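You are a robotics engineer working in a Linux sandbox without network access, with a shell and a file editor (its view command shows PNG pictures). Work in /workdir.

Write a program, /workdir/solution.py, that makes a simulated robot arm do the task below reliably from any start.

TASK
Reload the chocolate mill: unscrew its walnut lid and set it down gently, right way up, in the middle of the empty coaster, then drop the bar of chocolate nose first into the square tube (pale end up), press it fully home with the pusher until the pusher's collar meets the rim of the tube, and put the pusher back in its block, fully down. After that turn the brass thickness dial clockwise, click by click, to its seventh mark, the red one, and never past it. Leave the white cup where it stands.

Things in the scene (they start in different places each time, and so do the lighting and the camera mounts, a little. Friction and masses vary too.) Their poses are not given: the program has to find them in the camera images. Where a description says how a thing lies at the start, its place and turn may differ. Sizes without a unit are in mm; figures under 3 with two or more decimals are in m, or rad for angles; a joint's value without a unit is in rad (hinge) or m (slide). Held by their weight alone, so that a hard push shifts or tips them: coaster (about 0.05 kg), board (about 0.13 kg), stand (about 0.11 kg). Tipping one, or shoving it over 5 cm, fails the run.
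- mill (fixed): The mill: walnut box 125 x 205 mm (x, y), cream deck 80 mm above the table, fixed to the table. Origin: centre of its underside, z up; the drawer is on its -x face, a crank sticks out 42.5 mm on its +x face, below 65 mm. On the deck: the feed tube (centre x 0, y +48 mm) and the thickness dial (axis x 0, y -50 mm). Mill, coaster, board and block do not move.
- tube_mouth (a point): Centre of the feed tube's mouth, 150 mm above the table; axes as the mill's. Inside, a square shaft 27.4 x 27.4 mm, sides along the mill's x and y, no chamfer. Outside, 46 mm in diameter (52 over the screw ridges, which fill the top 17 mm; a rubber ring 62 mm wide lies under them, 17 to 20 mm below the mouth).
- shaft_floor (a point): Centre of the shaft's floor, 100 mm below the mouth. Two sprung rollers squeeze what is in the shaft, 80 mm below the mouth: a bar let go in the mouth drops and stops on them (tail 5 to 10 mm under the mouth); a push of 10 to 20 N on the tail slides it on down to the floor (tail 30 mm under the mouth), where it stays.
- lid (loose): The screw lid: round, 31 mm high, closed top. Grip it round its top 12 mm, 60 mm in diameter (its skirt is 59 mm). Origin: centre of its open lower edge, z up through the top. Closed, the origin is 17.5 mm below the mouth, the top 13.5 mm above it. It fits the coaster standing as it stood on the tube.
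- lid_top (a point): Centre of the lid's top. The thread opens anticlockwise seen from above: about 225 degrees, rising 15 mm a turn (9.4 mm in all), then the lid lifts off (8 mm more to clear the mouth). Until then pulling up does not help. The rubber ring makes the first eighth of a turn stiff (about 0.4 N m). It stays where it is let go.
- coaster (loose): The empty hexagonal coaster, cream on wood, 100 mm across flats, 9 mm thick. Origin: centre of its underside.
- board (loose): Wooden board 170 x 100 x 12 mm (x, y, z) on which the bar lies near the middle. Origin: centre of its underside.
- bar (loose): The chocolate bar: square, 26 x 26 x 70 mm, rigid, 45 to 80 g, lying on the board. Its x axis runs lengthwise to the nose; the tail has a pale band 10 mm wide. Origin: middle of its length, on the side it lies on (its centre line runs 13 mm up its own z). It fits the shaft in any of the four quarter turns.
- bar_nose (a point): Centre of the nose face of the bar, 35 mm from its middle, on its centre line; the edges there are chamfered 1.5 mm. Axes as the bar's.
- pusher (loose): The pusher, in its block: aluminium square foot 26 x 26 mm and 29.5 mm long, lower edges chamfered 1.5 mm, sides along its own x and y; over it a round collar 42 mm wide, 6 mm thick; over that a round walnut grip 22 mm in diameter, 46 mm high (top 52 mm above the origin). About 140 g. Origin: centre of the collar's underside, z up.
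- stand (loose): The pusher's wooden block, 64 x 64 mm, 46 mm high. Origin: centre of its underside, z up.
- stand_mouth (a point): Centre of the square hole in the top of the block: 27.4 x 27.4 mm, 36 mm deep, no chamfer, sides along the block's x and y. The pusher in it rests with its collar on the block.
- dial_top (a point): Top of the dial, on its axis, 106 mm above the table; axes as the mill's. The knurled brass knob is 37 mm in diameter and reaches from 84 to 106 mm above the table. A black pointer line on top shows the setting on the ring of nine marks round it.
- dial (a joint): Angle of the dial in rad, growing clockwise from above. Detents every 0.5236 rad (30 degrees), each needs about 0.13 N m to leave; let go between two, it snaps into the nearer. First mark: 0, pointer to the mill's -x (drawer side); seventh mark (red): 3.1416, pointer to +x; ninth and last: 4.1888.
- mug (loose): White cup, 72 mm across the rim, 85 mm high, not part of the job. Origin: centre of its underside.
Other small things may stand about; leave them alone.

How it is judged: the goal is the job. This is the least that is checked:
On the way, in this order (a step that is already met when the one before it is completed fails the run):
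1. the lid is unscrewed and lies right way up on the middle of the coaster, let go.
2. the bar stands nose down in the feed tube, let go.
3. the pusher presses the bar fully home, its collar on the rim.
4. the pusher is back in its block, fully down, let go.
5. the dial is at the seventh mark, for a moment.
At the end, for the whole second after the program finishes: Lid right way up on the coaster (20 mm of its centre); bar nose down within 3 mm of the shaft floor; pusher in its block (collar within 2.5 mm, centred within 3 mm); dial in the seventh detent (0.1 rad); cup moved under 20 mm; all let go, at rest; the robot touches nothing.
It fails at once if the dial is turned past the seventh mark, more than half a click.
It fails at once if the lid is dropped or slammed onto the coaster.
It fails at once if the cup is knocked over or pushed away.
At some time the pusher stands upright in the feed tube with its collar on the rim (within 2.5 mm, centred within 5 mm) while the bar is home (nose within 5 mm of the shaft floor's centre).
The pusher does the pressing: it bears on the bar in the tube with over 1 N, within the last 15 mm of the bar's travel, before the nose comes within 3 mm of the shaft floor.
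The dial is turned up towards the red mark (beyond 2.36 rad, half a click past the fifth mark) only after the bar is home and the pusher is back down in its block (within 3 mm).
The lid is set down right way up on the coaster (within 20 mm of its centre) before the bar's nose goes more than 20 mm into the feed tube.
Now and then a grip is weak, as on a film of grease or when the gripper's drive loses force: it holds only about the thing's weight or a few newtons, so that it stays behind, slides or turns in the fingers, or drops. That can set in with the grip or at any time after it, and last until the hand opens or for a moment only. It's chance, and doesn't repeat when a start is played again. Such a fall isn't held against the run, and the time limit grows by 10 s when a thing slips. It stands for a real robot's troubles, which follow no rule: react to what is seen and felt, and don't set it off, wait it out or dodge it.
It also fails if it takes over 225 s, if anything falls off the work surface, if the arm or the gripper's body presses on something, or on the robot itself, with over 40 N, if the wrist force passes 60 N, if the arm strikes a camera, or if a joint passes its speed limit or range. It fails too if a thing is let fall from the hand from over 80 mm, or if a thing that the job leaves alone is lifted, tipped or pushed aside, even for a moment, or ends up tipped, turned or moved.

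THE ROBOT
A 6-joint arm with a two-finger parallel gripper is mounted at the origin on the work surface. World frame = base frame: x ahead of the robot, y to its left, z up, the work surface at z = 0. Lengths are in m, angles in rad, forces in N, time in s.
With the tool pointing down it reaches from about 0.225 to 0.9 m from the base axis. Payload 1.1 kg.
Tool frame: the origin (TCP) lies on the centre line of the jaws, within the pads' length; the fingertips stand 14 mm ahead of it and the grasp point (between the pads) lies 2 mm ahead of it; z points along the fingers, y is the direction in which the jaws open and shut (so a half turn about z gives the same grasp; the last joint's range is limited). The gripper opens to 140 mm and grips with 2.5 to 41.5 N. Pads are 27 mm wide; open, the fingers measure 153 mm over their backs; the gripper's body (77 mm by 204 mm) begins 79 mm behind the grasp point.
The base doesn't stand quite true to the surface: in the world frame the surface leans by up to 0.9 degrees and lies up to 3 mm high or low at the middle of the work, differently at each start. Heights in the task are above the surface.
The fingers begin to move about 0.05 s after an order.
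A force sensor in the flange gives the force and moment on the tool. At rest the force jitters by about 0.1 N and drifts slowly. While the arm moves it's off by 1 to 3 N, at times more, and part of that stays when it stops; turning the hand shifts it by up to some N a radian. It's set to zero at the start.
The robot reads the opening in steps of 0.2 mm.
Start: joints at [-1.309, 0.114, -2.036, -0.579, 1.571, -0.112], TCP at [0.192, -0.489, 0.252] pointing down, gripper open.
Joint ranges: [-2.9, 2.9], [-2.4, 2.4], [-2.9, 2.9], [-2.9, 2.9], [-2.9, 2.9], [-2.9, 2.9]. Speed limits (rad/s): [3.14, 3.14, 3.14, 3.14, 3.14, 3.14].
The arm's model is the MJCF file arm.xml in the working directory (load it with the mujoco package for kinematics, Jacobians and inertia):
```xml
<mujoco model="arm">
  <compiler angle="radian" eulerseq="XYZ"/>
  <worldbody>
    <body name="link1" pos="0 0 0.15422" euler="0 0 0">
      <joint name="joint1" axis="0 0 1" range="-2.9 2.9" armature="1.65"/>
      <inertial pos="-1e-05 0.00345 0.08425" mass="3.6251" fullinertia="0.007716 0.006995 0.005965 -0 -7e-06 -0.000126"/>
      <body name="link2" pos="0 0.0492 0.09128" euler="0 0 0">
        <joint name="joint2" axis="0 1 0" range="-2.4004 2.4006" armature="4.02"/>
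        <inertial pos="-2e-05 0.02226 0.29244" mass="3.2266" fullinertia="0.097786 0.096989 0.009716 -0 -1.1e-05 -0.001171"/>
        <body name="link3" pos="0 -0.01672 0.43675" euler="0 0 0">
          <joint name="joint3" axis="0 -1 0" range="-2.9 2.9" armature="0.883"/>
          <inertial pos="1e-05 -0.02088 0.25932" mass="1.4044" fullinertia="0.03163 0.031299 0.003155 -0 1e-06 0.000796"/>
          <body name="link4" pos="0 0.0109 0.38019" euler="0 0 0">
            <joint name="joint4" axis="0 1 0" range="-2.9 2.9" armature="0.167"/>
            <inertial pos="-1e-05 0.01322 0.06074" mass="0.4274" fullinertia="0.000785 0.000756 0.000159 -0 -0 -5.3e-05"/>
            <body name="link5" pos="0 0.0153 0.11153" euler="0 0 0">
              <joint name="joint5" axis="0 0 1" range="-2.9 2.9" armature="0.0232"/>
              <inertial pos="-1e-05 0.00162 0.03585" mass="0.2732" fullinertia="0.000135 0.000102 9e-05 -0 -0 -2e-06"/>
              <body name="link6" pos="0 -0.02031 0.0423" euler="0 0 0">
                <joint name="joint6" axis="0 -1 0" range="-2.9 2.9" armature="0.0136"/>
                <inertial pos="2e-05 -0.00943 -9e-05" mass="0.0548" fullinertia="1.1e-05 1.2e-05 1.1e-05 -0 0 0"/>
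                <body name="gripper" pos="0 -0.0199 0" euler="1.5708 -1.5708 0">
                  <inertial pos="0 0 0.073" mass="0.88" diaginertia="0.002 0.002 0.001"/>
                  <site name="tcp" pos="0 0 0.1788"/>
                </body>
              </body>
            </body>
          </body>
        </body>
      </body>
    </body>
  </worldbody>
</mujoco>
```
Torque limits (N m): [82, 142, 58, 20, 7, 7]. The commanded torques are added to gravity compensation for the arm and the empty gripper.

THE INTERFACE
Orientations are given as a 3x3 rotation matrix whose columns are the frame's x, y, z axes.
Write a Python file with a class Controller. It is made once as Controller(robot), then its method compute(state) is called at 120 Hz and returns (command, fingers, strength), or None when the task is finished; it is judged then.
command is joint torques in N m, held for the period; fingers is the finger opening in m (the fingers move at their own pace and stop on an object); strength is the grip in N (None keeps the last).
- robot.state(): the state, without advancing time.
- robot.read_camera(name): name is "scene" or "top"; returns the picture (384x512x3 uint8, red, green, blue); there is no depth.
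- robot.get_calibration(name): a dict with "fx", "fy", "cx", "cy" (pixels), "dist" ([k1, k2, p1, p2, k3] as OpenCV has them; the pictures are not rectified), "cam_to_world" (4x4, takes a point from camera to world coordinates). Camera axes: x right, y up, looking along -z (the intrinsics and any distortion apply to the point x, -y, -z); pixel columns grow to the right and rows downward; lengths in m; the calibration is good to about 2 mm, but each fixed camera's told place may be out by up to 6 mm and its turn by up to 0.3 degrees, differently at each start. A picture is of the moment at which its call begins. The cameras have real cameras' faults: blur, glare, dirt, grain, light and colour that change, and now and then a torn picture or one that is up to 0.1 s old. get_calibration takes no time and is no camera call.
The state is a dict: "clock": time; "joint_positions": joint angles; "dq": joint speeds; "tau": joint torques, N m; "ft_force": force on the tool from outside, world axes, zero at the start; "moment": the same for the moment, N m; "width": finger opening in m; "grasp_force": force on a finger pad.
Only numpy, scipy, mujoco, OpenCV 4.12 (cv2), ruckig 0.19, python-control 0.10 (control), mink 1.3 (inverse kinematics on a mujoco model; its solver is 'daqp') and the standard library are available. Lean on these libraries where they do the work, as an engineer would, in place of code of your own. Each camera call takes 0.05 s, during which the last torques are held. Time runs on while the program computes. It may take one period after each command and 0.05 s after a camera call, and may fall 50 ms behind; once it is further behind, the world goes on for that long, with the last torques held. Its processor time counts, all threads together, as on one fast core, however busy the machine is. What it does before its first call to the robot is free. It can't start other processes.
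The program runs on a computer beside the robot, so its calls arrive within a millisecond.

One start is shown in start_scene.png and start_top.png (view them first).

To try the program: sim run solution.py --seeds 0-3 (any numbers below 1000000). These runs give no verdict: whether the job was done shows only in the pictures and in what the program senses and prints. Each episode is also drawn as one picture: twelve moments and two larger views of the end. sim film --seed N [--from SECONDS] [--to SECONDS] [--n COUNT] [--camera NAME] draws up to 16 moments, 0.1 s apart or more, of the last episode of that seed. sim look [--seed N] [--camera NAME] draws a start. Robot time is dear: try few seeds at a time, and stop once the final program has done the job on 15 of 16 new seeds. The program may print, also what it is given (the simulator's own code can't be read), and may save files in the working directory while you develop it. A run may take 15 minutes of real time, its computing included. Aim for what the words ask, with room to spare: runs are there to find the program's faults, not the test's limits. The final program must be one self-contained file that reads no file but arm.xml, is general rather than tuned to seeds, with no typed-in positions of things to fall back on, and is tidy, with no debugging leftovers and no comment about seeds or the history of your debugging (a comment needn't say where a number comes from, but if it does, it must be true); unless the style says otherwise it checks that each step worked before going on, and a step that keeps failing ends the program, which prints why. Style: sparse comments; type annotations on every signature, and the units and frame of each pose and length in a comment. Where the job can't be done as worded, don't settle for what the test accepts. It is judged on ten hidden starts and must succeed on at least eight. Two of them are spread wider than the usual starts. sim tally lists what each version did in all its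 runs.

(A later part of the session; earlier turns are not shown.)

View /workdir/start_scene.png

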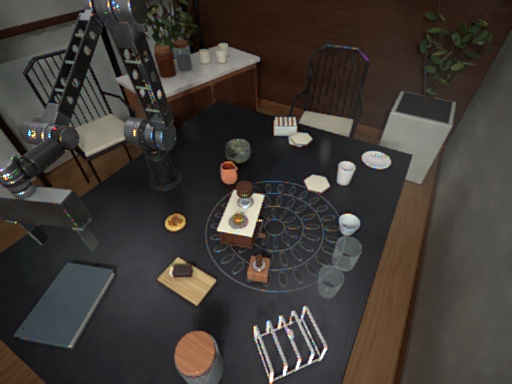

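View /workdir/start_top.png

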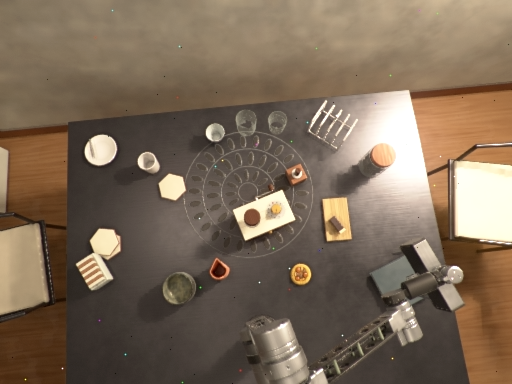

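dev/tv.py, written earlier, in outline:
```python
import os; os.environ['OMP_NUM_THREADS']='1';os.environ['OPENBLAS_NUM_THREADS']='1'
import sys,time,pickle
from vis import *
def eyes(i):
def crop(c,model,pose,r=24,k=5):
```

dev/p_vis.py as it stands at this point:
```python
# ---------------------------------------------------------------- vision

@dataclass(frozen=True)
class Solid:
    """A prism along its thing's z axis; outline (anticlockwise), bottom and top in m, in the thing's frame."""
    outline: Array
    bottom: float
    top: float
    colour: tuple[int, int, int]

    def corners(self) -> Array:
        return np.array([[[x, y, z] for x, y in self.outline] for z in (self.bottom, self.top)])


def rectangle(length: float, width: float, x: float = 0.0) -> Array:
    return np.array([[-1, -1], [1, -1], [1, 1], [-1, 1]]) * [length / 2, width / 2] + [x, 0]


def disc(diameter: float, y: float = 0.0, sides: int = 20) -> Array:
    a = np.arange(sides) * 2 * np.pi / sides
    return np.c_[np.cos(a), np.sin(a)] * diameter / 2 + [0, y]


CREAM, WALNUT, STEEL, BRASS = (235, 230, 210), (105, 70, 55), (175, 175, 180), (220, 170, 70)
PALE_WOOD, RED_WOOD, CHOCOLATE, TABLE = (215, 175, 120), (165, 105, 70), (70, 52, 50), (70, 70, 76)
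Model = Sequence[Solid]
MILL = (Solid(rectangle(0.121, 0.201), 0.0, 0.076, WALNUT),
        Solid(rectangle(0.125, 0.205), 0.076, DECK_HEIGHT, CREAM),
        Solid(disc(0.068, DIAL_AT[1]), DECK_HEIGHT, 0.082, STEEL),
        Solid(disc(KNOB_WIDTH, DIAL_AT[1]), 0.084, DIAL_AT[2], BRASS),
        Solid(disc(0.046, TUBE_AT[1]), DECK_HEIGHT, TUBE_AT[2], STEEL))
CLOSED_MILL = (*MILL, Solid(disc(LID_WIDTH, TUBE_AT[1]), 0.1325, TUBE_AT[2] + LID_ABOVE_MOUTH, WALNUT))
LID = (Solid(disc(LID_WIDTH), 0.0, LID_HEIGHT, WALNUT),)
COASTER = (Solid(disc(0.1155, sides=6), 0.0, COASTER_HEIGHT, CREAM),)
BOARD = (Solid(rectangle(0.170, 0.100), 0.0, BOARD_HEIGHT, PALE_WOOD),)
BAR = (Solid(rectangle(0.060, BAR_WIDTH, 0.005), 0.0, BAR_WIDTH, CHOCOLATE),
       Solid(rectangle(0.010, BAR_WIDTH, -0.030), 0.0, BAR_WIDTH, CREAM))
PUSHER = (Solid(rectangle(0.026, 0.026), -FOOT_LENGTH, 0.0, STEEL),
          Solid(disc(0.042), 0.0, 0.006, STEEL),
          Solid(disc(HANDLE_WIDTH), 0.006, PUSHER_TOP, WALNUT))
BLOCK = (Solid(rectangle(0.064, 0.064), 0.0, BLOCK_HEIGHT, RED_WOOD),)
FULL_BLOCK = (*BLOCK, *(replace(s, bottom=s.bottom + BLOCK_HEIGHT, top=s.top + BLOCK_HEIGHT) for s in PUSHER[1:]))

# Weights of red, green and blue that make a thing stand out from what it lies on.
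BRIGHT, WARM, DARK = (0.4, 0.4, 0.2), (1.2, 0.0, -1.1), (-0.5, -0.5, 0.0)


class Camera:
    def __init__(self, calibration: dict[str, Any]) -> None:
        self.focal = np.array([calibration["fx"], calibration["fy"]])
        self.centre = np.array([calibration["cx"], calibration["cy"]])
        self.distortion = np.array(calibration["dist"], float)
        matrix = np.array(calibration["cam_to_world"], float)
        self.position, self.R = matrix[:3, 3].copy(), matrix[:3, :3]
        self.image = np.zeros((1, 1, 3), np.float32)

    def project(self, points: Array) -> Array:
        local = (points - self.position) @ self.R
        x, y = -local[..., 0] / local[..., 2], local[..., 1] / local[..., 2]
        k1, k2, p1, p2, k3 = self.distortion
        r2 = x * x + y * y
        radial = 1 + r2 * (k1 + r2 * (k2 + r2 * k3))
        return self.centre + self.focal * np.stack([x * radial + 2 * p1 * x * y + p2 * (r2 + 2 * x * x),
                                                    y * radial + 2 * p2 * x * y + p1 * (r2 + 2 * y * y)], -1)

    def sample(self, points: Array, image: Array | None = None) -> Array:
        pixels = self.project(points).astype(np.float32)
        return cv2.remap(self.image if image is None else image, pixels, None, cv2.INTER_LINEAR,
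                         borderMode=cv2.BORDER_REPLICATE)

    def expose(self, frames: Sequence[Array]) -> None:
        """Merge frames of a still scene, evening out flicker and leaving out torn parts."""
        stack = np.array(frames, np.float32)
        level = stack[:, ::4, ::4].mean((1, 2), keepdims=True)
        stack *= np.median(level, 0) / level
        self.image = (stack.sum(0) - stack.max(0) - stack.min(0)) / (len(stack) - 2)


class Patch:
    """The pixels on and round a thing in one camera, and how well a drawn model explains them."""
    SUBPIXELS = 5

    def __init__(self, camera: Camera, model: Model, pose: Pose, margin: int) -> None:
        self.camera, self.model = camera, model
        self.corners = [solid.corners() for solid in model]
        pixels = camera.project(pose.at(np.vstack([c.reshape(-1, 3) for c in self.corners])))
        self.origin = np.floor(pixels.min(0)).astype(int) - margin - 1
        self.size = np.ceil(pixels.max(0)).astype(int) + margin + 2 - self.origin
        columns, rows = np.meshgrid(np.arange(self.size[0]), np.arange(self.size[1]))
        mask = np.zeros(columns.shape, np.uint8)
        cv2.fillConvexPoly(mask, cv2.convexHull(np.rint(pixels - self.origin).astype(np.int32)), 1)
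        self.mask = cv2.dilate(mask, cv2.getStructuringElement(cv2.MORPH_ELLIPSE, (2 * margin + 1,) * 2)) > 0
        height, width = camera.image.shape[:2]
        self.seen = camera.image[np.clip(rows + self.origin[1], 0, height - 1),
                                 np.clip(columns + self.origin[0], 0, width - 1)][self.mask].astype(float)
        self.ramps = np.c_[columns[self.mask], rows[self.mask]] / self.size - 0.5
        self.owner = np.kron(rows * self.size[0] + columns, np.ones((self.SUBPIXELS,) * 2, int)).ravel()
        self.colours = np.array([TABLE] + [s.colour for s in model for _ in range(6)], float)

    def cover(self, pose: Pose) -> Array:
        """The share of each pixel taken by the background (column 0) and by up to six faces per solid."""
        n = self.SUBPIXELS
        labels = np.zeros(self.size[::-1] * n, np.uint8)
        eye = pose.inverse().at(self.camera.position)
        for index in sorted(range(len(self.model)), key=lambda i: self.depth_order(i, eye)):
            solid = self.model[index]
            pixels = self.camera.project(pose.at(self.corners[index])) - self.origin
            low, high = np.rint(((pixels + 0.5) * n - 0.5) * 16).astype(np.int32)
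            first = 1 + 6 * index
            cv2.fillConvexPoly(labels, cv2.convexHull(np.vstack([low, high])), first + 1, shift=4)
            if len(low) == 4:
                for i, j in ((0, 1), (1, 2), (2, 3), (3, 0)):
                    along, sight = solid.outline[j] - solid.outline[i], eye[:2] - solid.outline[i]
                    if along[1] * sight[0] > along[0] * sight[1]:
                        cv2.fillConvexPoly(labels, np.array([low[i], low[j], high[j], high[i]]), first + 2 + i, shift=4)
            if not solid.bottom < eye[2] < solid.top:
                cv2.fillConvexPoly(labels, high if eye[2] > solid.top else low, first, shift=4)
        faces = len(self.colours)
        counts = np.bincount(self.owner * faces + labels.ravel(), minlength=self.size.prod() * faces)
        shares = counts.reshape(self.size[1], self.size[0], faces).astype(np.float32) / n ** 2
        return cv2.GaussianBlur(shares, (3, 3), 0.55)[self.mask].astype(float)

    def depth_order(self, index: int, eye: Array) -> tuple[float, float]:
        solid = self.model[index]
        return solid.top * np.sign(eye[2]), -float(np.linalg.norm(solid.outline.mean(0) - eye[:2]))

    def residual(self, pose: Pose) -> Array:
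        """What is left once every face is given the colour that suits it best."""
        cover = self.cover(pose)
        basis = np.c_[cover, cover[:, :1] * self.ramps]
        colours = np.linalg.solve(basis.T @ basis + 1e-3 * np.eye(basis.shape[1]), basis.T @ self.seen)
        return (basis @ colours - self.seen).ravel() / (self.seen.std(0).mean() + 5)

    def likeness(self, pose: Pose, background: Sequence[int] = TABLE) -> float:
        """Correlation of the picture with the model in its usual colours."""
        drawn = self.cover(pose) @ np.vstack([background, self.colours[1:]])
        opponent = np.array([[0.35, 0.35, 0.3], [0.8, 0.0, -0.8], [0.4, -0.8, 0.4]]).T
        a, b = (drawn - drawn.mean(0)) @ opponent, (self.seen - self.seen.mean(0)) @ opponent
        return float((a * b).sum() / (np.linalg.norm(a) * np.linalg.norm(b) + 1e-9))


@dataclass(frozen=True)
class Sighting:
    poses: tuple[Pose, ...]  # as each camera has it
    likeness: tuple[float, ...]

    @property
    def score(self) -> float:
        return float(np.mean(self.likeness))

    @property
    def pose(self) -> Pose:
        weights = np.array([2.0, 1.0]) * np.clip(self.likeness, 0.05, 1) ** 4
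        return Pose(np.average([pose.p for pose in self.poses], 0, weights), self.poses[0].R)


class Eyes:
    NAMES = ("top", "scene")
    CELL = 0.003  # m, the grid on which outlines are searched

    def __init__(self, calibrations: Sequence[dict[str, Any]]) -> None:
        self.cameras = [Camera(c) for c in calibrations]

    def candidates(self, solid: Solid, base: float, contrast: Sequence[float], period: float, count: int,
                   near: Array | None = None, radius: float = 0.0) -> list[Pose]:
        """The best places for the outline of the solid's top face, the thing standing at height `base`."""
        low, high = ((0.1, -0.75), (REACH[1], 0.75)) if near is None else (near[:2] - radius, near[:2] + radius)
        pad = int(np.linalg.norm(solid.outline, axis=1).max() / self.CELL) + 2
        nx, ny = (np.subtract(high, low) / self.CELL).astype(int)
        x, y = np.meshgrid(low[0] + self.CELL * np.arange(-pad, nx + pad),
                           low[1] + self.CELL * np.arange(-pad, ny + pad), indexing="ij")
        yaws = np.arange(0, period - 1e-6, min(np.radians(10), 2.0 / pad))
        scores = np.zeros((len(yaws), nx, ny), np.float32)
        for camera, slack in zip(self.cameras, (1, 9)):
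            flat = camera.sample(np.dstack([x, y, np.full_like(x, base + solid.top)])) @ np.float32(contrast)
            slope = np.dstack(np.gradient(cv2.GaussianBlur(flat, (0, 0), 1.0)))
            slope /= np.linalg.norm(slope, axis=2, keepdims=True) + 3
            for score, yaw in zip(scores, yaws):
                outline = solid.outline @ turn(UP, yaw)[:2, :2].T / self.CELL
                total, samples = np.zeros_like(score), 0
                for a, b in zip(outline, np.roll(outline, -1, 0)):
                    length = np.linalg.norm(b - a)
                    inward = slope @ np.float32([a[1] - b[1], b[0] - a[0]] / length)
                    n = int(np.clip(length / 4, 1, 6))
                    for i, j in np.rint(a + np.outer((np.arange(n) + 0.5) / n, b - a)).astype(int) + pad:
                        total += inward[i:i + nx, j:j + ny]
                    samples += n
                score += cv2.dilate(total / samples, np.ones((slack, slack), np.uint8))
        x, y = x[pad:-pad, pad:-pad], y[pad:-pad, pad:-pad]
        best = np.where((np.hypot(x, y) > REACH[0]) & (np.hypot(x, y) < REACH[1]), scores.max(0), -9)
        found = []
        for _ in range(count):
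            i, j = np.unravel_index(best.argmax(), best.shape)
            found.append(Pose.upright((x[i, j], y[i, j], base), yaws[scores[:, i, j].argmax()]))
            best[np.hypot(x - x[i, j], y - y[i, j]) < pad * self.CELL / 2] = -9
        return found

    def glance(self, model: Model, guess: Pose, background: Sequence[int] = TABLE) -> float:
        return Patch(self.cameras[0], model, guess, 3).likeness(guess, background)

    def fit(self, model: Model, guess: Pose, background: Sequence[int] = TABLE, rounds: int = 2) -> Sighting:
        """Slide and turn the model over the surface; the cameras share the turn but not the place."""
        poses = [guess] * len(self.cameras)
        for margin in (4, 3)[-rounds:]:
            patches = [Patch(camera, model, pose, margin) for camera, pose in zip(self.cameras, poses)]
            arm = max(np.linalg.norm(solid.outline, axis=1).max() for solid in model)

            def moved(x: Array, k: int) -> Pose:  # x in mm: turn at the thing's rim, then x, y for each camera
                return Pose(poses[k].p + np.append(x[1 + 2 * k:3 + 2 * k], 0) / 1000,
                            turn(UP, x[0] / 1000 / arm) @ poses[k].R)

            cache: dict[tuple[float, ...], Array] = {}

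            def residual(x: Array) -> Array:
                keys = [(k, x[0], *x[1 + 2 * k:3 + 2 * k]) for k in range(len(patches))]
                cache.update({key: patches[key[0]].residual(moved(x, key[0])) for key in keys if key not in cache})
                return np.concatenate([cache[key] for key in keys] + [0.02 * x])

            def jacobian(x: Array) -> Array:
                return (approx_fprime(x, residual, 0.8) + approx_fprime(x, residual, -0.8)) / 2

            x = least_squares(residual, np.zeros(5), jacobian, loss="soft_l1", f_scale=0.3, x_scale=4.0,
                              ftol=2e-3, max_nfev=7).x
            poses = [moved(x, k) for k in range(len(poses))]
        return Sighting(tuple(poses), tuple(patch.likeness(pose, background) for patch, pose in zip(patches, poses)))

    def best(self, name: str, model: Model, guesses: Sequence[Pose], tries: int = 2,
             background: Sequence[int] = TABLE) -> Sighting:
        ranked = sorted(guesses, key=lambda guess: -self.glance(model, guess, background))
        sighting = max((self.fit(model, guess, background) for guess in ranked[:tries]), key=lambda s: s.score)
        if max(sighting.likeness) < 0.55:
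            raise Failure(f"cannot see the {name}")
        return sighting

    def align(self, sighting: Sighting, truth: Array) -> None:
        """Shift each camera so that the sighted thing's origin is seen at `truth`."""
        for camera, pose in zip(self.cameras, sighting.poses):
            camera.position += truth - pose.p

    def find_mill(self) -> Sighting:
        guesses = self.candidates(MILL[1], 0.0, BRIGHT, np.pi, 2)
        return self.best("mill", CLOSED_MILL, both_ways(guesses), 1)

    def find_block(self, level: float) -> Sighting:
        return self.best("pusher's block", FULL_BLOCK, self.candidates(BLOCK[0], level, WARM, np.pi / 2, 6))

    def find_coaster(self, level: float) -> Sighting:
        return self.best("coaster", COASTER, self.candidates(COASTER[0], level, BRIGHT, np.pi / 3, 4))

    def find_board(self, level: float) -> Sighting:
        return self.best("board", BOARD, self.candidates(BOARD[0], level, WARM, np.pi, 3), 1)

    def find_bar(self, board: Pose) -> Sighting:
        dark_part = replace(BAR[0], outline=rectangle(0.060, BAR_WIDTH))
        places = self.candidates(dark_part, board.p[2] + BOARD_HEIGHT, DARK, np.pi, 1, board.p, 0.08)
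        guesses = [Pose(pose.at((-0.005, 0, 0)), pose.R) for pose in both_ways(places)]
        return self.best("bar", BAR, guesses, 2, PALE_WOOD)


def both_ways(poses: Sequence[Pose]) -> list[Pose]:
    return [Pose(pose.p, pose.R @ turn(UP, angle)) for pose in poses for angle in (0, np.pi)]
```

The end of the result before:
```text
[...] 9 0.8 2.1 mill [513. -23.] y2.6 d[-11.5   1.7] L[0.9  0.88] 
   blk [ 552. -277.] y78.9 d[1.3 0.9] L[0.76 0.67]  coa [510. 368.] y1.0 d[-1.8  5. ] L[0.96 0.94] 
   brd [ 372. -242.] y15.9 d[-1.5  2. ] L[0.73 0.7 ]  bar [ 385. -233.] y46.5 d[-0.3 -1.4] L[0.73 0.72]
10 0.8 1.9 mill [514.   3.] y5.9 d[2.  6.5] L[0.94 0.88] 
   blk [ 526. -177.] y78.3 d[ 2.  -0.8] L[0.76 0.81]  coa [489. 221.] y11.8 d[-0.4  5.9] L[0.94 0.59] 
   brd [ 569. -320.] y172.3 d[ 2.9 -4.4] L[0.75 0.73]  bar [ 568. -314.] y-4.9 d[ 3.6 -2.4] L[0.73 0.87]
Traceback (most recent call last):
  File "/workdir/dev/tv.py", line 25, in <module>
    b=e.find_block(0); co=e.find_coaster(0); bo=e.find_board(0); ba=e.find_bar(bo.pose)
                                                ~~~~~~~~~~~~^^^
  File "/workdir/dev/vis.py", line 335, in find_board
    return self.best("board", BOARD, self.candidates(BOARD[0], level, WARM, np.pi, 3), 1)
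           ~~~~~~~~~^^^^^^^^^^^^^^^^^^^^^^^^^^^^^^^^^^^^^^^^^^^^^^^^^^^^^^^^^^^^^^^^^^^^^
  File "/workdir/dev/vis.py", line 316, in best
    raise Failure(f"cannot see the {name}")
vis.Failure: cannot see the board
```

```bash
cd /workdir/dev; cat > t2.py <<'E'
from tv import *
for i in (3,7,11,18,10):
    e=eyes(i); m=e.find_mill(); e.align(m,m.pose.p)
    for g in e.candidates(COASTER[0],0,BRIGHT,np.pi/3,5): print(i,'coa',g.p.round(3),round(e.glance(COASTER,g),2),f(e.fit(COASTER,g)))
    if i==11:
      for g in e.candidates(BOARD[0],0,WARM,np.pi,4): print(i,'brd',g.p.round(3),round(e.glance(BOARD,g),2),f(e.fit(BOARD,g)))
rows=[]
for i in (0,3,7,11):
    e=eyes(i); r=[]
    for c in e.cameras:
        for P in ([.41,.6,0],e.candidates(COASTER[0],0,BRIGHT,np.pi/3,1,np.array([.47,.28]),.12)[0].p):
            im=cv2.getRectSubPix(np.clip(c.image,0,255).astype(np.uint8),(60,60),tuple(map(float,c.project(np.array(P)).round())))
            r.append(cv2.resize(im,None,fx=6,fy=6,interpolation=cv2.INTER_CUBIC))
    rows.append(np.hstack(r))
cv2.imwrite('z0.png',np.vstack(rows)[...,::-1])
E
python3 t2.py; python3 tv.py 0 10 >/dev/null
```

View /workdir/dev/z0.png

View /workdir/dev/f0.png

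```text
3 coa [0.412 0.6   0.   ] 0.71 [407. 606.] y20.6 d[-9.7 11. ] L[0.7  0.82]
3 coa [0.565 0.261 0.   ] 0.95 [568. 261.] y1.8 d[-7.4  5.4] L[ 0.97 -0.04]
3 coa [0.274 0.627 0.   ] 0.6 [279. 628.] y25.6 d[-4.5 -0.8] L[0.66 0.32]
3 coa [0.391 0.576 0.   ] 0.49 [394. 591.] y59.9 d[-2.2 14.2] L[0.64 0.81]
3 coa [ 0.46  -0.333  0.   ] 0.65 [ 458. -334.] y71.8 d[-1.3 -2. ] L[0.68 0.47]
7 coa [0.415 0.594 0.   ] 0.8 [410. 601.] y20.7 d[-8.3 20.8] L[0.82 0.76]
7 coa [0.466 0.339 0.   ] 0.95 [468. 340.] y47.8 d[3.5 5.2] L[0.97 0.24]
7 coa [ 0.562 -0.225  0.   ] 0.74 [ 561. -227.] y17.0 d[-1.9 -4.1] L[0.75 0.71]
7 coa [0.289 0.627 0.   ] 0.57 [286. 629.] y52.5 d[-2.6  4.3] L[0.59 0.53]
7 coa [0.394 0.57  0.   ] 0.47 [399. 582.] y58.6 d[-0.8  4.7] L[0.68 0.58]
11 coa [0.457 0.345 0.   ] 0.92 [459. 346.] y37.0 d[-0.8  0.6] L[0.93 0.55]
11 coa [0.409 0.585 0.   ] 0.68 [405. 588.] y20.7 d[-6.2  2.2] L[0.67 0.77]
11 coa [0.283 0.618 0.   ] 0.59 [280. 615.] y58.8 d[-0.1  0.1] L[0.58 0.56]
11 coa [0.385 0.564 0.   ] 0.44 [393. 574.] y60.2 d[2.8 9.4] L[0.59 0.73]
11 coa [ 0.514 -0.351  0.   ] 0.52 [ 515. -350.] y44.5 d[-6.8  4.2] L[0.52 0.59]
11 brd [ 0.469 -0.327  0.   ] 0.35 [ 475. -336.] y163.1 d[-1.8 -1.7] L[0.56 0.78]
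11 brd [0.28  0.702 0.   ] -0.01 [266. 727.] y83.4 d[80.2  3.9] L[-0.43 -0.13]
11 brd [0.565 0.072 0.   ] 0.44 [555.  72.] y9.4 d[12.1 -1.6] L[0.45 0.12]
11 brd [0.505 0.177 0.   ] 0.15 [499. 192.] y14.6 d[-1.2 10.4] L[0.16 0.43]
18 coa [0.565 0.288 0.   ] 0.95 [566. 291.] y16.7 d[1.3 1.1] L[0.96 0.97]
18 coa [0.418 0.594 0.   ] 0.73 [416. 599.] y21.0 d[-3.8 10.2] L[0.73 0.79]
18 coa [ 0.403 -0.282  0.   ] 0.7 [ 403. -283.] y51.8 d[ 0.8 -2.4] L[0.7  0.62]
18 coa [0.397 0.57  0.   ] 0.46 [404. 586.] y58.6 d[ 4.5 13.1] L[0.63 0.78]
18 coa [0.292 0.63  0.   ] 0.58 [289. 628.] y57.0 d[-0.1  7.1] L[0.62 0.38]
10 coa [0.421 0.594 0.   ] 0.77 [415. 601.] y20.4 d[-12.3  19.6] L[0.8  0.71]
10 coa [0.49  0.222 0.   ] 0.94 [489. 221.] y11.8 d[-0.4  5.9] L[0.94 0.59]
10 coa [0.292 0.627 0.   ] 0.56 [288. 627.] y29.7 d[-5.5 -3.3] L[0.59 0.46]
10 coa [ 0.535 -0.315  0.   ] 0.5 [ 526. -314.] y48.4 d[ 2.6 -1.3] L[0.58 0.49]
10 coa [0.4  0.57 0.  ] 0.46 [404. 583.] y58.4 d[-3.5 -0.5] L[0.68 0.57]
```

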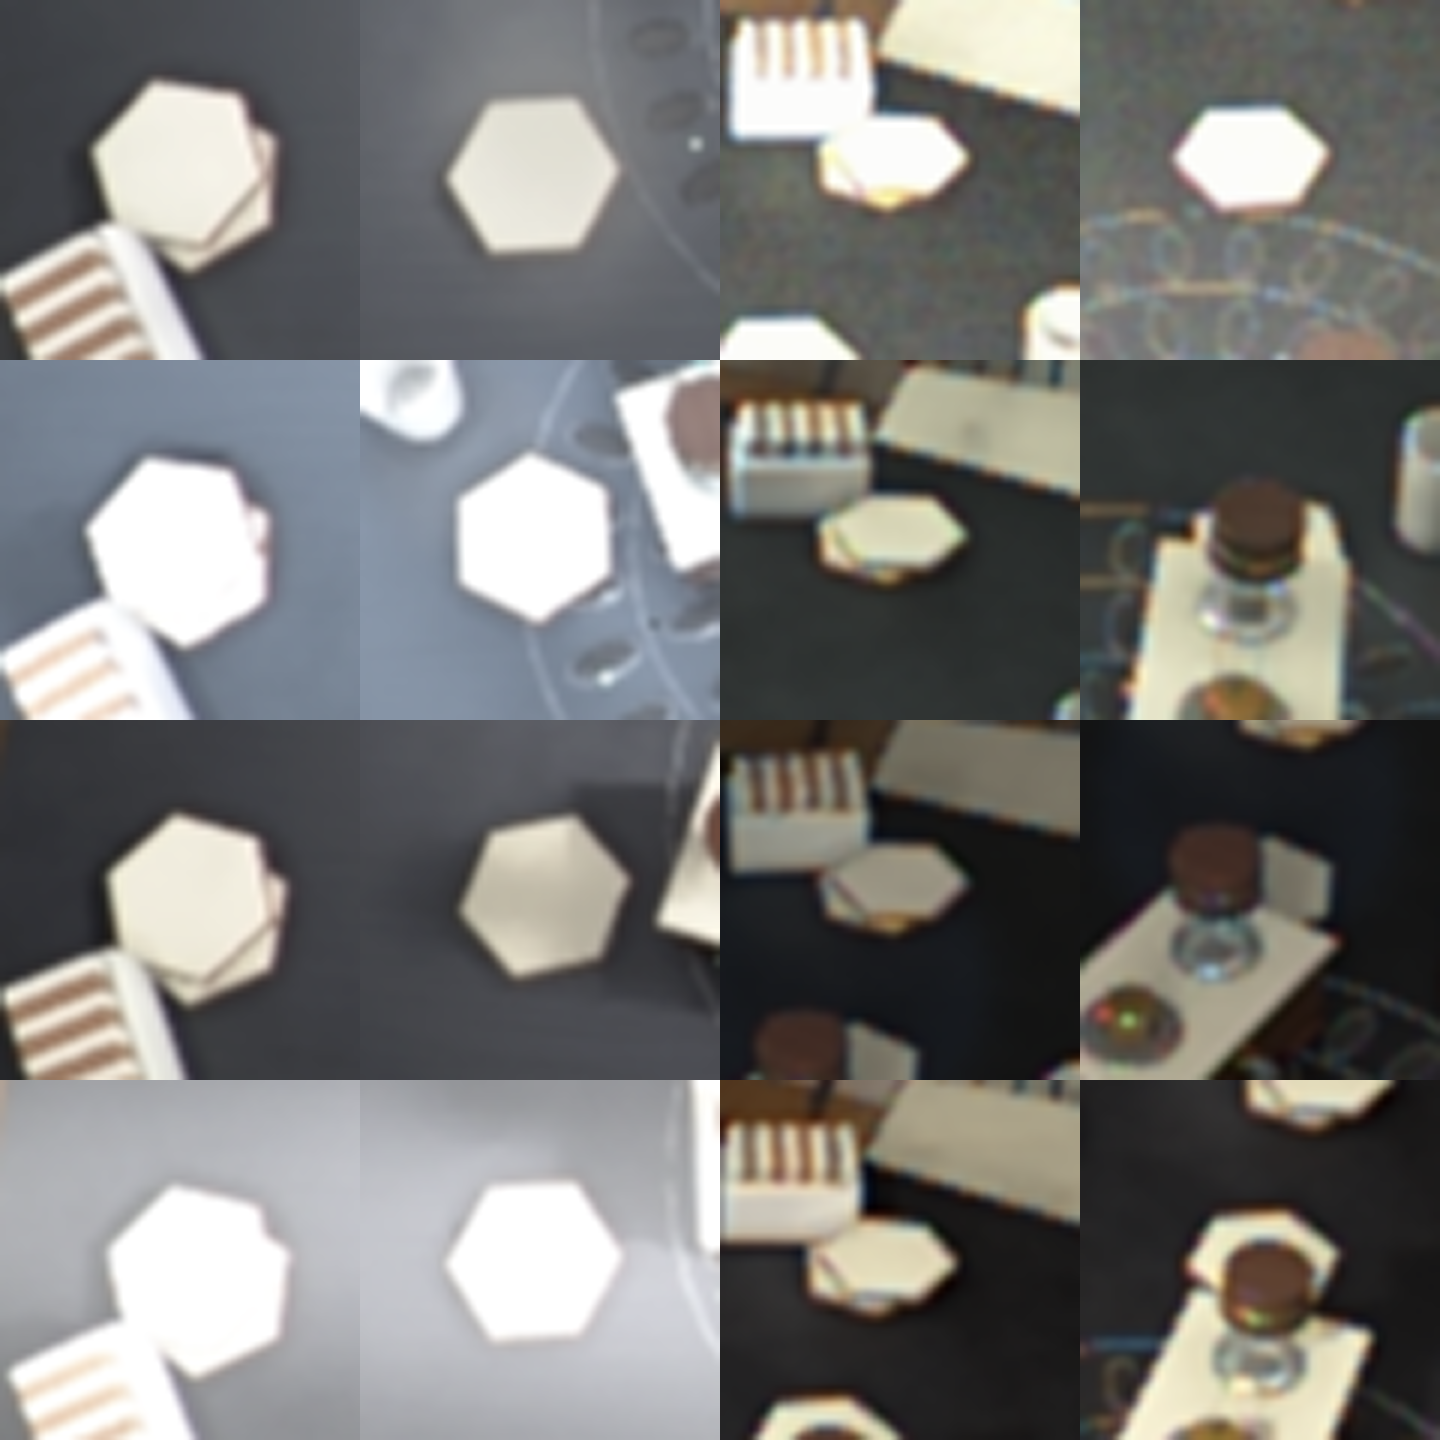

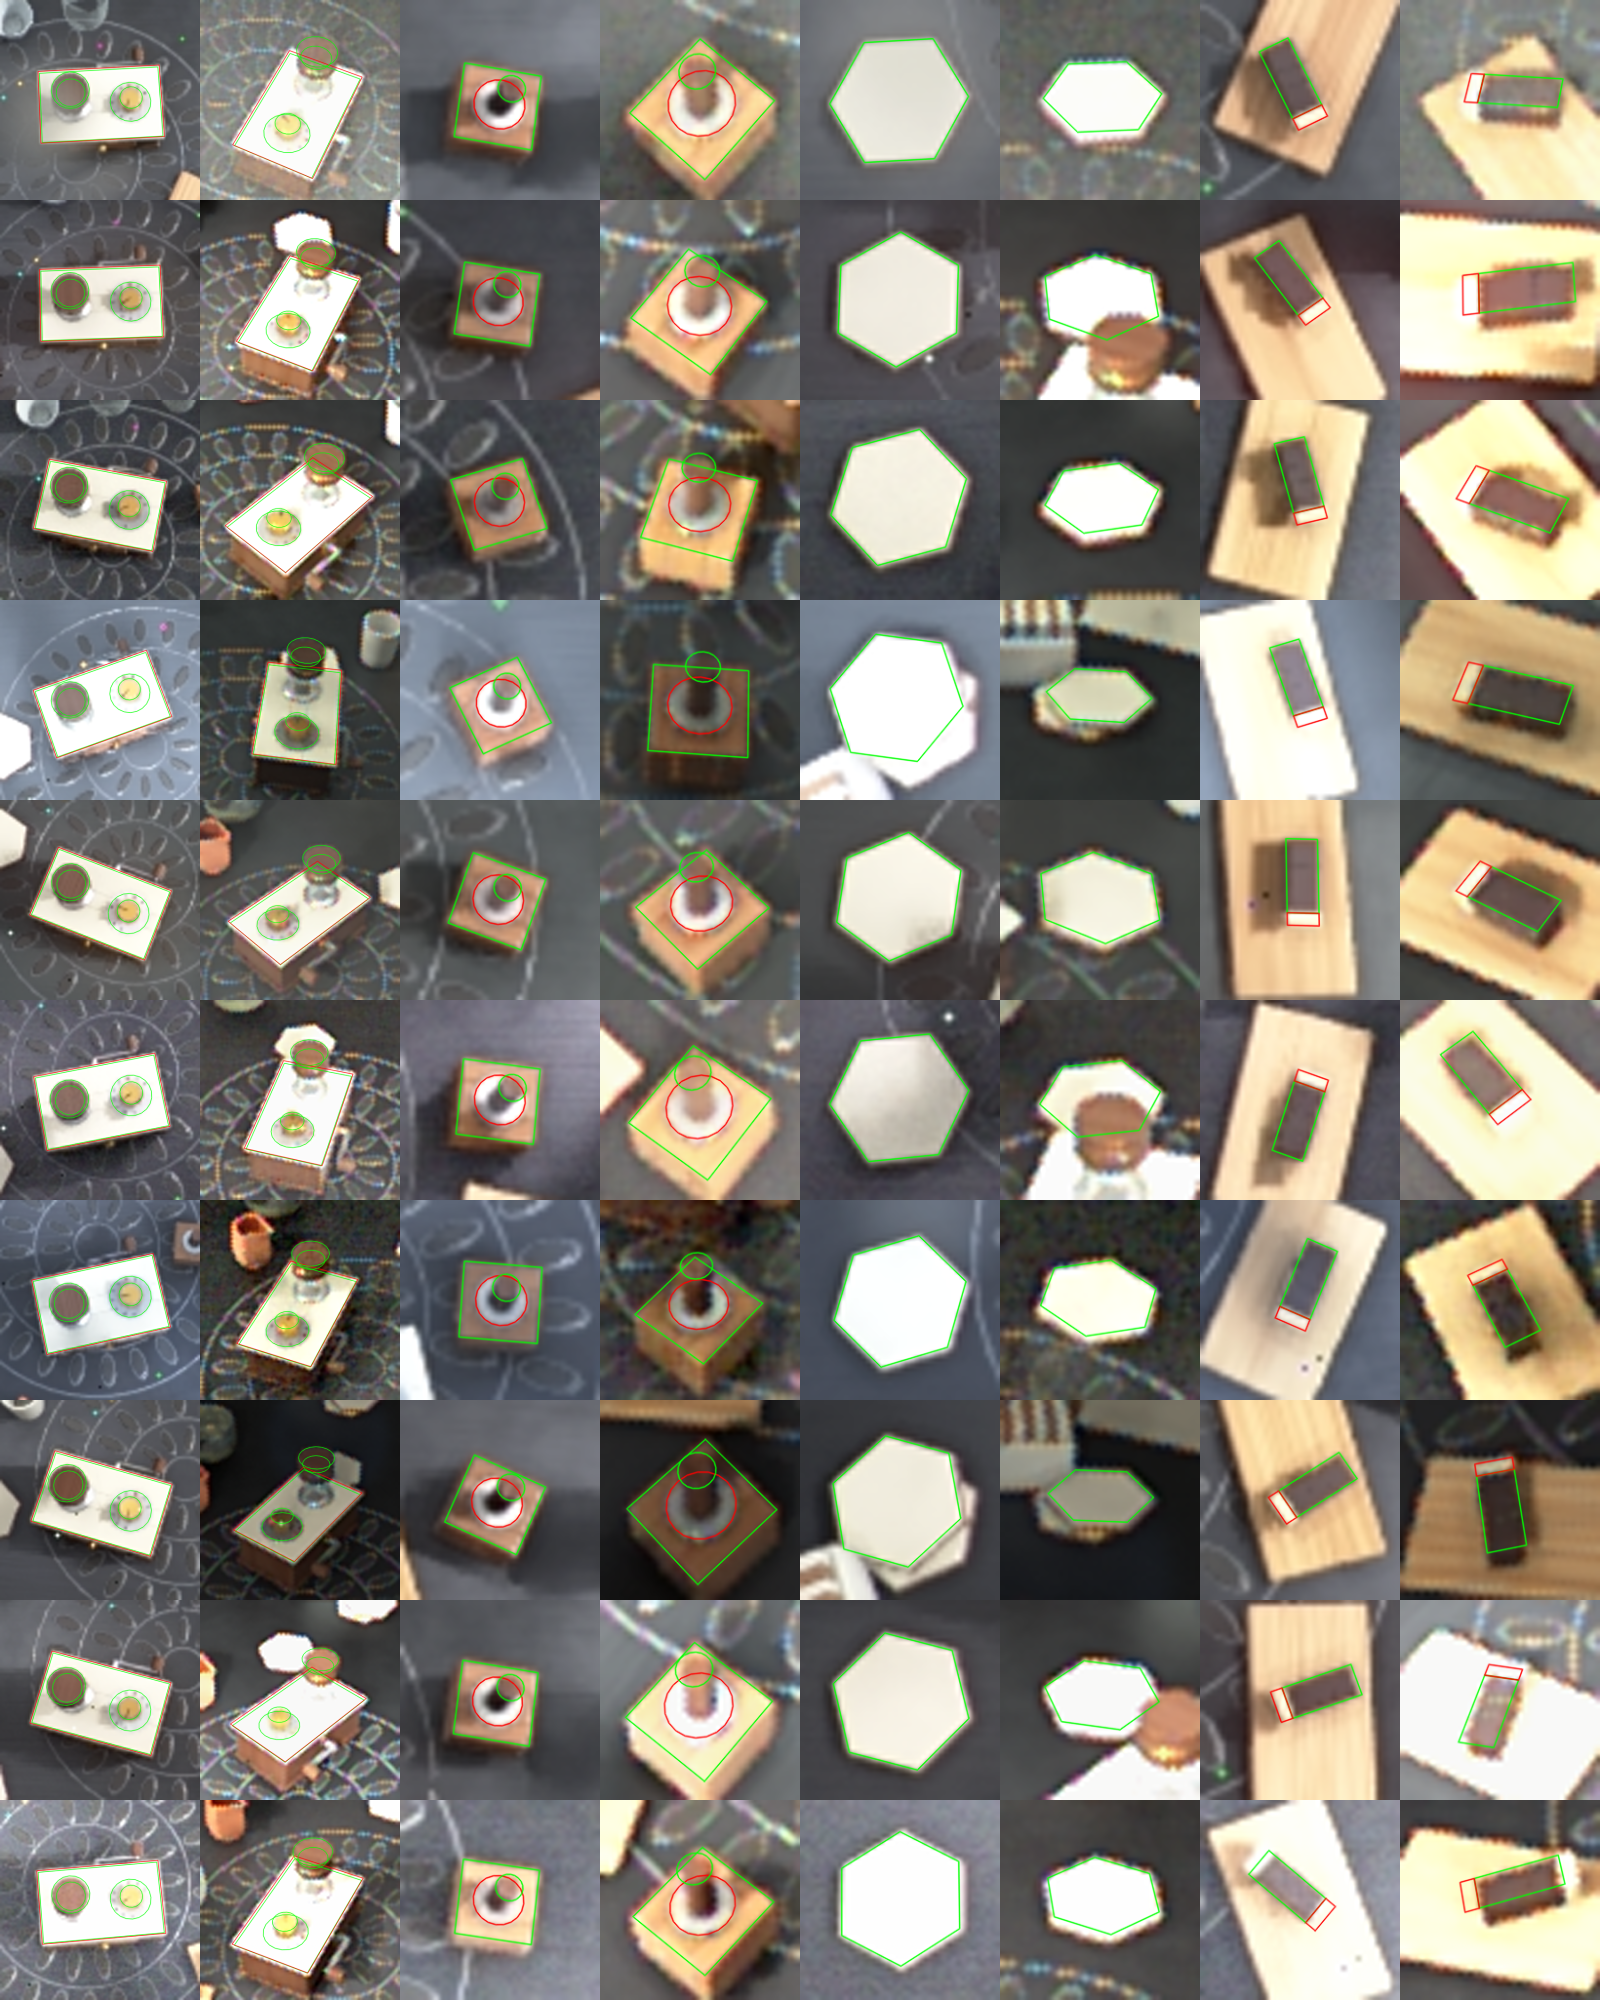

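```bash
cd /workdir/dev; python3 - <<'E'
s=open('p_vis.py').read()
s=s.replace('''        basis = np.c_[cover, cover[:, :1] * self.ramps]
''','''        rim = cover[:, :1] * (1 - cover[:, :1])  # takes up the glow round bright things
        basis = np.c_[cover, cover[:, :1] * self.ramps, rim]
''')
s=s.replace('''    def glance(self, model: Model, guess: Pose, background: Sequence[int] = TABLE) -> float:
        return Patch(self.cameras[0], model, guess, 3).likeness(guess, background)
''','''    def glance(self, model: Model, guess: Pose, background: Sequence[int] = TABLE) -> float:
        return sum(Patch(camera, model, guess, 3).likeness(guess, background) for camera in self.cameras)
''')
a=s.index('    def find_coaster'); b=s.index('def both_ways')
s=s[:a]+'''    def find_coaster(self, level: float) -> Pose:
        """Judged from above: the mill can hide it from the scene camera, and a stack of coasters fits less well."""
        sightings = [self.fit(COASTER, guess) for guess in self.candidates(COASTER[0], level, BRIGHT, np.pi / 3, 3)]
        sighting = max(sightings, key=lambda s: s.likeness[0])
        if sighting.likeness[0] < 0.7:
            raise Failure("cannot see the coaster")
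        return sighting.poses[0]

    def find_board(self, level: float) -> Sighting:
        return self.best("board", BOARD, self.candidates(BOARD[0], level, WARM, np.pi, 3))

    def find_bar(self, board: Pose) -> Sighting:
        guesses = self.candidates(BANDED_BAR[0], board.p[2] + BOARD_HEIGHT, DARK, np.pi, 2, board.p, 0.08)
        return self.point_bar(self.best("bar", BANDED_BAR, guesses, 1, PALE_WOOD))

    def point_bar(self, banded: Sighting) -> Sighting:
        """Of the two places next to the dark part where the band could be, it is in the whiter one."""
        x, y = np.meshgrid(np.linspace(0.033, 0.038, 4), np.linspace(-0.008, 0.008, 7))
        band = np.dstack([x, y, np.full_like(x, BAR_WIDTH)])
        vote = 0.0
        for camera, pose in zip(self.cameras, banded.poses):
            ahead, behind = (camera.sample(pose.at(band * [side, 1, 1]))[..., 2].mean() for side in (1, -1))
            vote += np.log((behind + 20) / (ahead + 20))
            self.votes=getattr(self,'votes',[])+[np.log((behind + 20) / (ahead + 20))]
        half_turn = Pose.upright((0, 0, 0), 0 if vote > 0 else np.pi)
        return replace(banded, poses=tuple(p @ half_turn @ Pose.upright((-0.005, 0, 0), 0) for p in banded.poses))

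    def pointer_evidence(self, mill: Pose) -> Array:
        """For each of the dial's nine marks, how much a dark line on the knob points at it."""
        angles = np.arange(72) * np.pi / 36
        radii = np.linspace(0.005, 0.0145, 8)[:, None]
        spokes = np.dstack([-radii * np.cos(angles), radii * np.sin(angles), np.zeros((8, 72))]) + DIAL_AT
        seen = self.fit(MILL[2:4], mill, CREAM, 1)
        evidence = []
        for camera, pose in zip(self.cameras, seen.poses):
            shade = np.log(camera.sample(Pose(pose.p, mill.R).at(spokes))[..., :2].mean(2) + 10).mean(0)
            evidence.append(np.minimum(np.roll(shade, 7), np.roll(shade, -7)) - shade)
        return np.array(evidence)


'''+s[b:]
s=s.replace('''PUSHER = (Solid''','''BANDED_BAR = (Solid(rectangle(0.060, BAR_WIDTH), 0.0, BAR_WIDTH, CHOCOLATE),  # with a band tried at either end
              *(Solid(rectangle(0.010, BAR_WIDTH, x), 0.0, BAR_WIDTH, PALE_WOOD) for x in (-0.035, 0.035)))
PUSHER = (Solid''',1)
open('p_vis.py','w').write(s)
E
cat > t3.py <<'E'
from tv import *
rows=[];ds=[]
for i in range(20):
    e=eyes(i); m=e.find_mill(); e.align(m,m.pose.p)
    b=e.find_block(0); co=e.find_coaster(0); bo=e.find_board(0); ba=e.find_bar(bo.pose)
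    ys=[]
    for c,p,pm in zip(e.cameras,b.poses,m.poses):
        e2=Eyes.__new__(Eyes); e2.cameras=[c,c]; ys.append([np.degrees(wrap(e2.fit(FULL_BLOCK,p).poses[0].yaw-p.yaw)),np.degrees(wrap(e2.fit(CLOSED_MILL,m.pose).poses[0].yaw-pm.yaw))])
    ev=e.pointer_evidence(m.pose)
    print(i,co.p[:2].round(2),'blk',f(b),np.round(ys,1).T.ravel(),'bar %.0f'%np.degrees(ba.pose.yaw),np.round(ba.likeness,2),np.round(e.votes,2),'dial',ev.argmax(1)*5,ev.max(1).round(2), np.sort(ev[0,:54:6])[-2:].round(2))
    ds.append(np.diff(ys,axis=0)[0])
    x,y=np.meshgrid(np.linspace(.03,-.03,200),np.linspace(.03,-.03,200),indexing='ij')
    rows.append(np.hstack([np.clip(c.sample(m.pose.at(np.dstack([x,y,0*x])+DIAL_AT)),0,255).astype(np.uint8) for c in e.cameras]))
print(np.mean(ds,0),np.std(ds,0))
cv2.imwrite('z0.png',np.vstack([np.hstack(rows[k:k+4]) for k in range(0,20,4)])[...,::-1])
E
python3 t3.py
```

View /workdir/dev/z0.png

```text
0 [0.44 0.3 ] blk [ 617. -338.] y78.2 d[ 1.4 -2.7] L[0.68 0.81] [-0.   0.  -0.2  0. ] bar 24 [0.63 0.61] [0.32 0.51] dial [ 5 25] [0.12 0.14] [0.03 0.12]
1 [0.48 0.25] blk [ 677. -232.] y81.7 d[0.2 1.9] L[0.67 0.77] [ 0.2  0.  -0.2  0.3] bar 35 [0.56 0.73] [0.31 0.9 ] dial [55 40] [0.2 0.1] [-0.01  0.14]
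2 [0.36 0.34] blk [ 622. -192.] y12.3 d[2.1 1. ] L[0.76 0.75] [ 0.  -0.3  0.   0.3] bar 7 [0.72 0.67] [0.2  1.01] dial [60 45] [0.15 0.29] [-0.01  0.15]
3 [0.57 0.26] blk [ 679. -177.] y22.7 d[ 0.5 -2.4] L[0.87 0.66] [-1.1  0.5 -0.1  0.1] bar 14 [0.77 0.87] [0.18 0.7 ] dial [55 70] [0.13 0.11] [0.  0.1]
4 [0.61 0.25] blk [ 556. -222.] y73.4 d[ 3.7 -3.6] L[0.72 0.79] [ 0.   0.  -0.1  0.1] bar 5 [0.65 0.71] [-0.34 -1.14] dial [95 90] [0.15 0.08] [-0.    0.13]
5 [0.39 0.23] blk [ 582. -328.] y83.2 d[ 0.5 -0.3] L[0.63 0.81] [ 0.   0.  -0.   0.1] bar 160 [0.79 0.8 ] [0.74 0.33] dial [55 70] [0.15 0.11] [-0.    0.13]
6 [0.54 0.32] blk [ 538. -168.] y79.4 d[ 2.8 -0.4] L[0.79 0.78] [-0.  -0.  -0.3  0. ] bar -29 [0.82 0.77] [-0.18 -1.45] dial [95 80] [0.18 0.16] [-0.    0.16]
7 [0.47 0.34] blk [ 622. -340.] y69.9 d[-0.2 -5.8] L[0.66 0.8 ] [ 0.   0.2 -0.   0. ] bar -52 [0.56 0.57] [-0.28 -1.22] dial [345  10] [0.16 0.04] [0.01 0.03]
8 [0.34 0.34] blk [ 622. -310.] y82.1 d[-2.   5.1] L[0.7  0.71] [-0.1  0.1  0.  -0. ] bar -68 [0.59 0.38] [-0.09 -0.58] dial [355   5] [0.13 0.04] [-0.01  0.1 ]
9 [0.51 0.37] blk [ 552. -277.] y78.8 d[-0.1  0.6] L[0.76 0.67] [ 0.  -0.  -0.   0.1] bar -133 [0.69 0.62] [-0.03 -0.2 ] dial [50 45] [0.12 0.05] [0.   0.07]
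10 [0.49 0.22] blk [ 525. -176.] y78.0 d[ 2.1 -0.7] L[0.75 0.81] [ 0.   0.  -0.2  0. ] bar -6 [0.75 0.83] [-0.19 -0.7 ] dial [345  10] [0.18 0.06] [-0.01  0.03]
11 [0.46 0.35] blk [ 685. -183.] y74.9 d[-1.3  0.4] L[0.71 0.75] [-0.   0.1  0.2 -0. ] bar 163 [0.24 0.73] [0.01 0.4 ] dial [110  75] [0.03 0.14] [-0.    0.02]
12 [0.6  0.17] blk [ 562. -313.] y17.8 d[-1.6  1.5] L[0.74 0.77] [ 0.   0.3  0.2 -0. ] bar 158 [0.78 0.6 ] [0.4  0.27] dial [350   5] [0.17 0.13] [0.01 0.07]
13 [0.52 0.41] blk [ 605. -321.] y86.4 d[-1.4  2.1] L[0.75 0.69] [-0.  -0.1  0.  -0. ] bar -12 [0.57 0.54] [-0.28 -1.42] dial [85 75] [0.12 0.14] [-0.   0.1]
14 [0.49 0.39] blk [ 527. -276.] y78.6 d[ 0.9 -1.4] L[0.84 0.68] [-0.1  0.   0.   0. ] bar 44 [0.87 0.86] [0.7  0.19] dial [15 30] [0.1  0.11] [0.03 0.07]
15 [0.55 0.34] blk [ 596. -187.] y9.2 d[1.1 2.6] L[0.8  0.77] [ 0.  0. -0.  0.] bar -30 [0.77 0.64] [-0.2  -1.36] dial [350 350] [0.2  0.04] [0.   0.12]
16 [0.49 0.33] blk [ 678. -234.] y85.3 d[-1.1  2. ] L[0.8  0.77] [ 0.9 -0.   0.2 -0. ] bar 144 [0.79 0.61] [0.5 0.3] dial [60 60] [0.12 0.18] [-0.    0.12]
17 [0.57 0.4 ] blk [ 688. -135.] y67.6 d[ 1.7 -0.8] L[0.67 0.86] [ 0.1  0.  -0.3  0.1] bar 70 [0.66 0.71] [0.42 0.69] dial [350   0] [0.18 0.05] [-0.    0.06]
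18 [0.56 0.29] blk [ 666. -270.] y1.4 d[ 0.3 -0. ] L[0.72 0.77] [ 0.  -0.5  0.  -0. ] bar -66 [0.49 0.68] [-0.02 -1.05] dial [155  45] [0.02 0.22] [-0.    0.02]
19 [0.37 0.37] blk [ 602. -212.] y9.1 d[ 0.8 -0.4] L[0.79 0.8 ] [ 0.   0.  -0.2  0. ] bar 4 [0.71 0.72] [0.31 0.81] dial [85 85] [0.07 0.06] [-0.01  0.07]
[0.02691405 0.0976329 ] [0.44598758 0.18122196]
```

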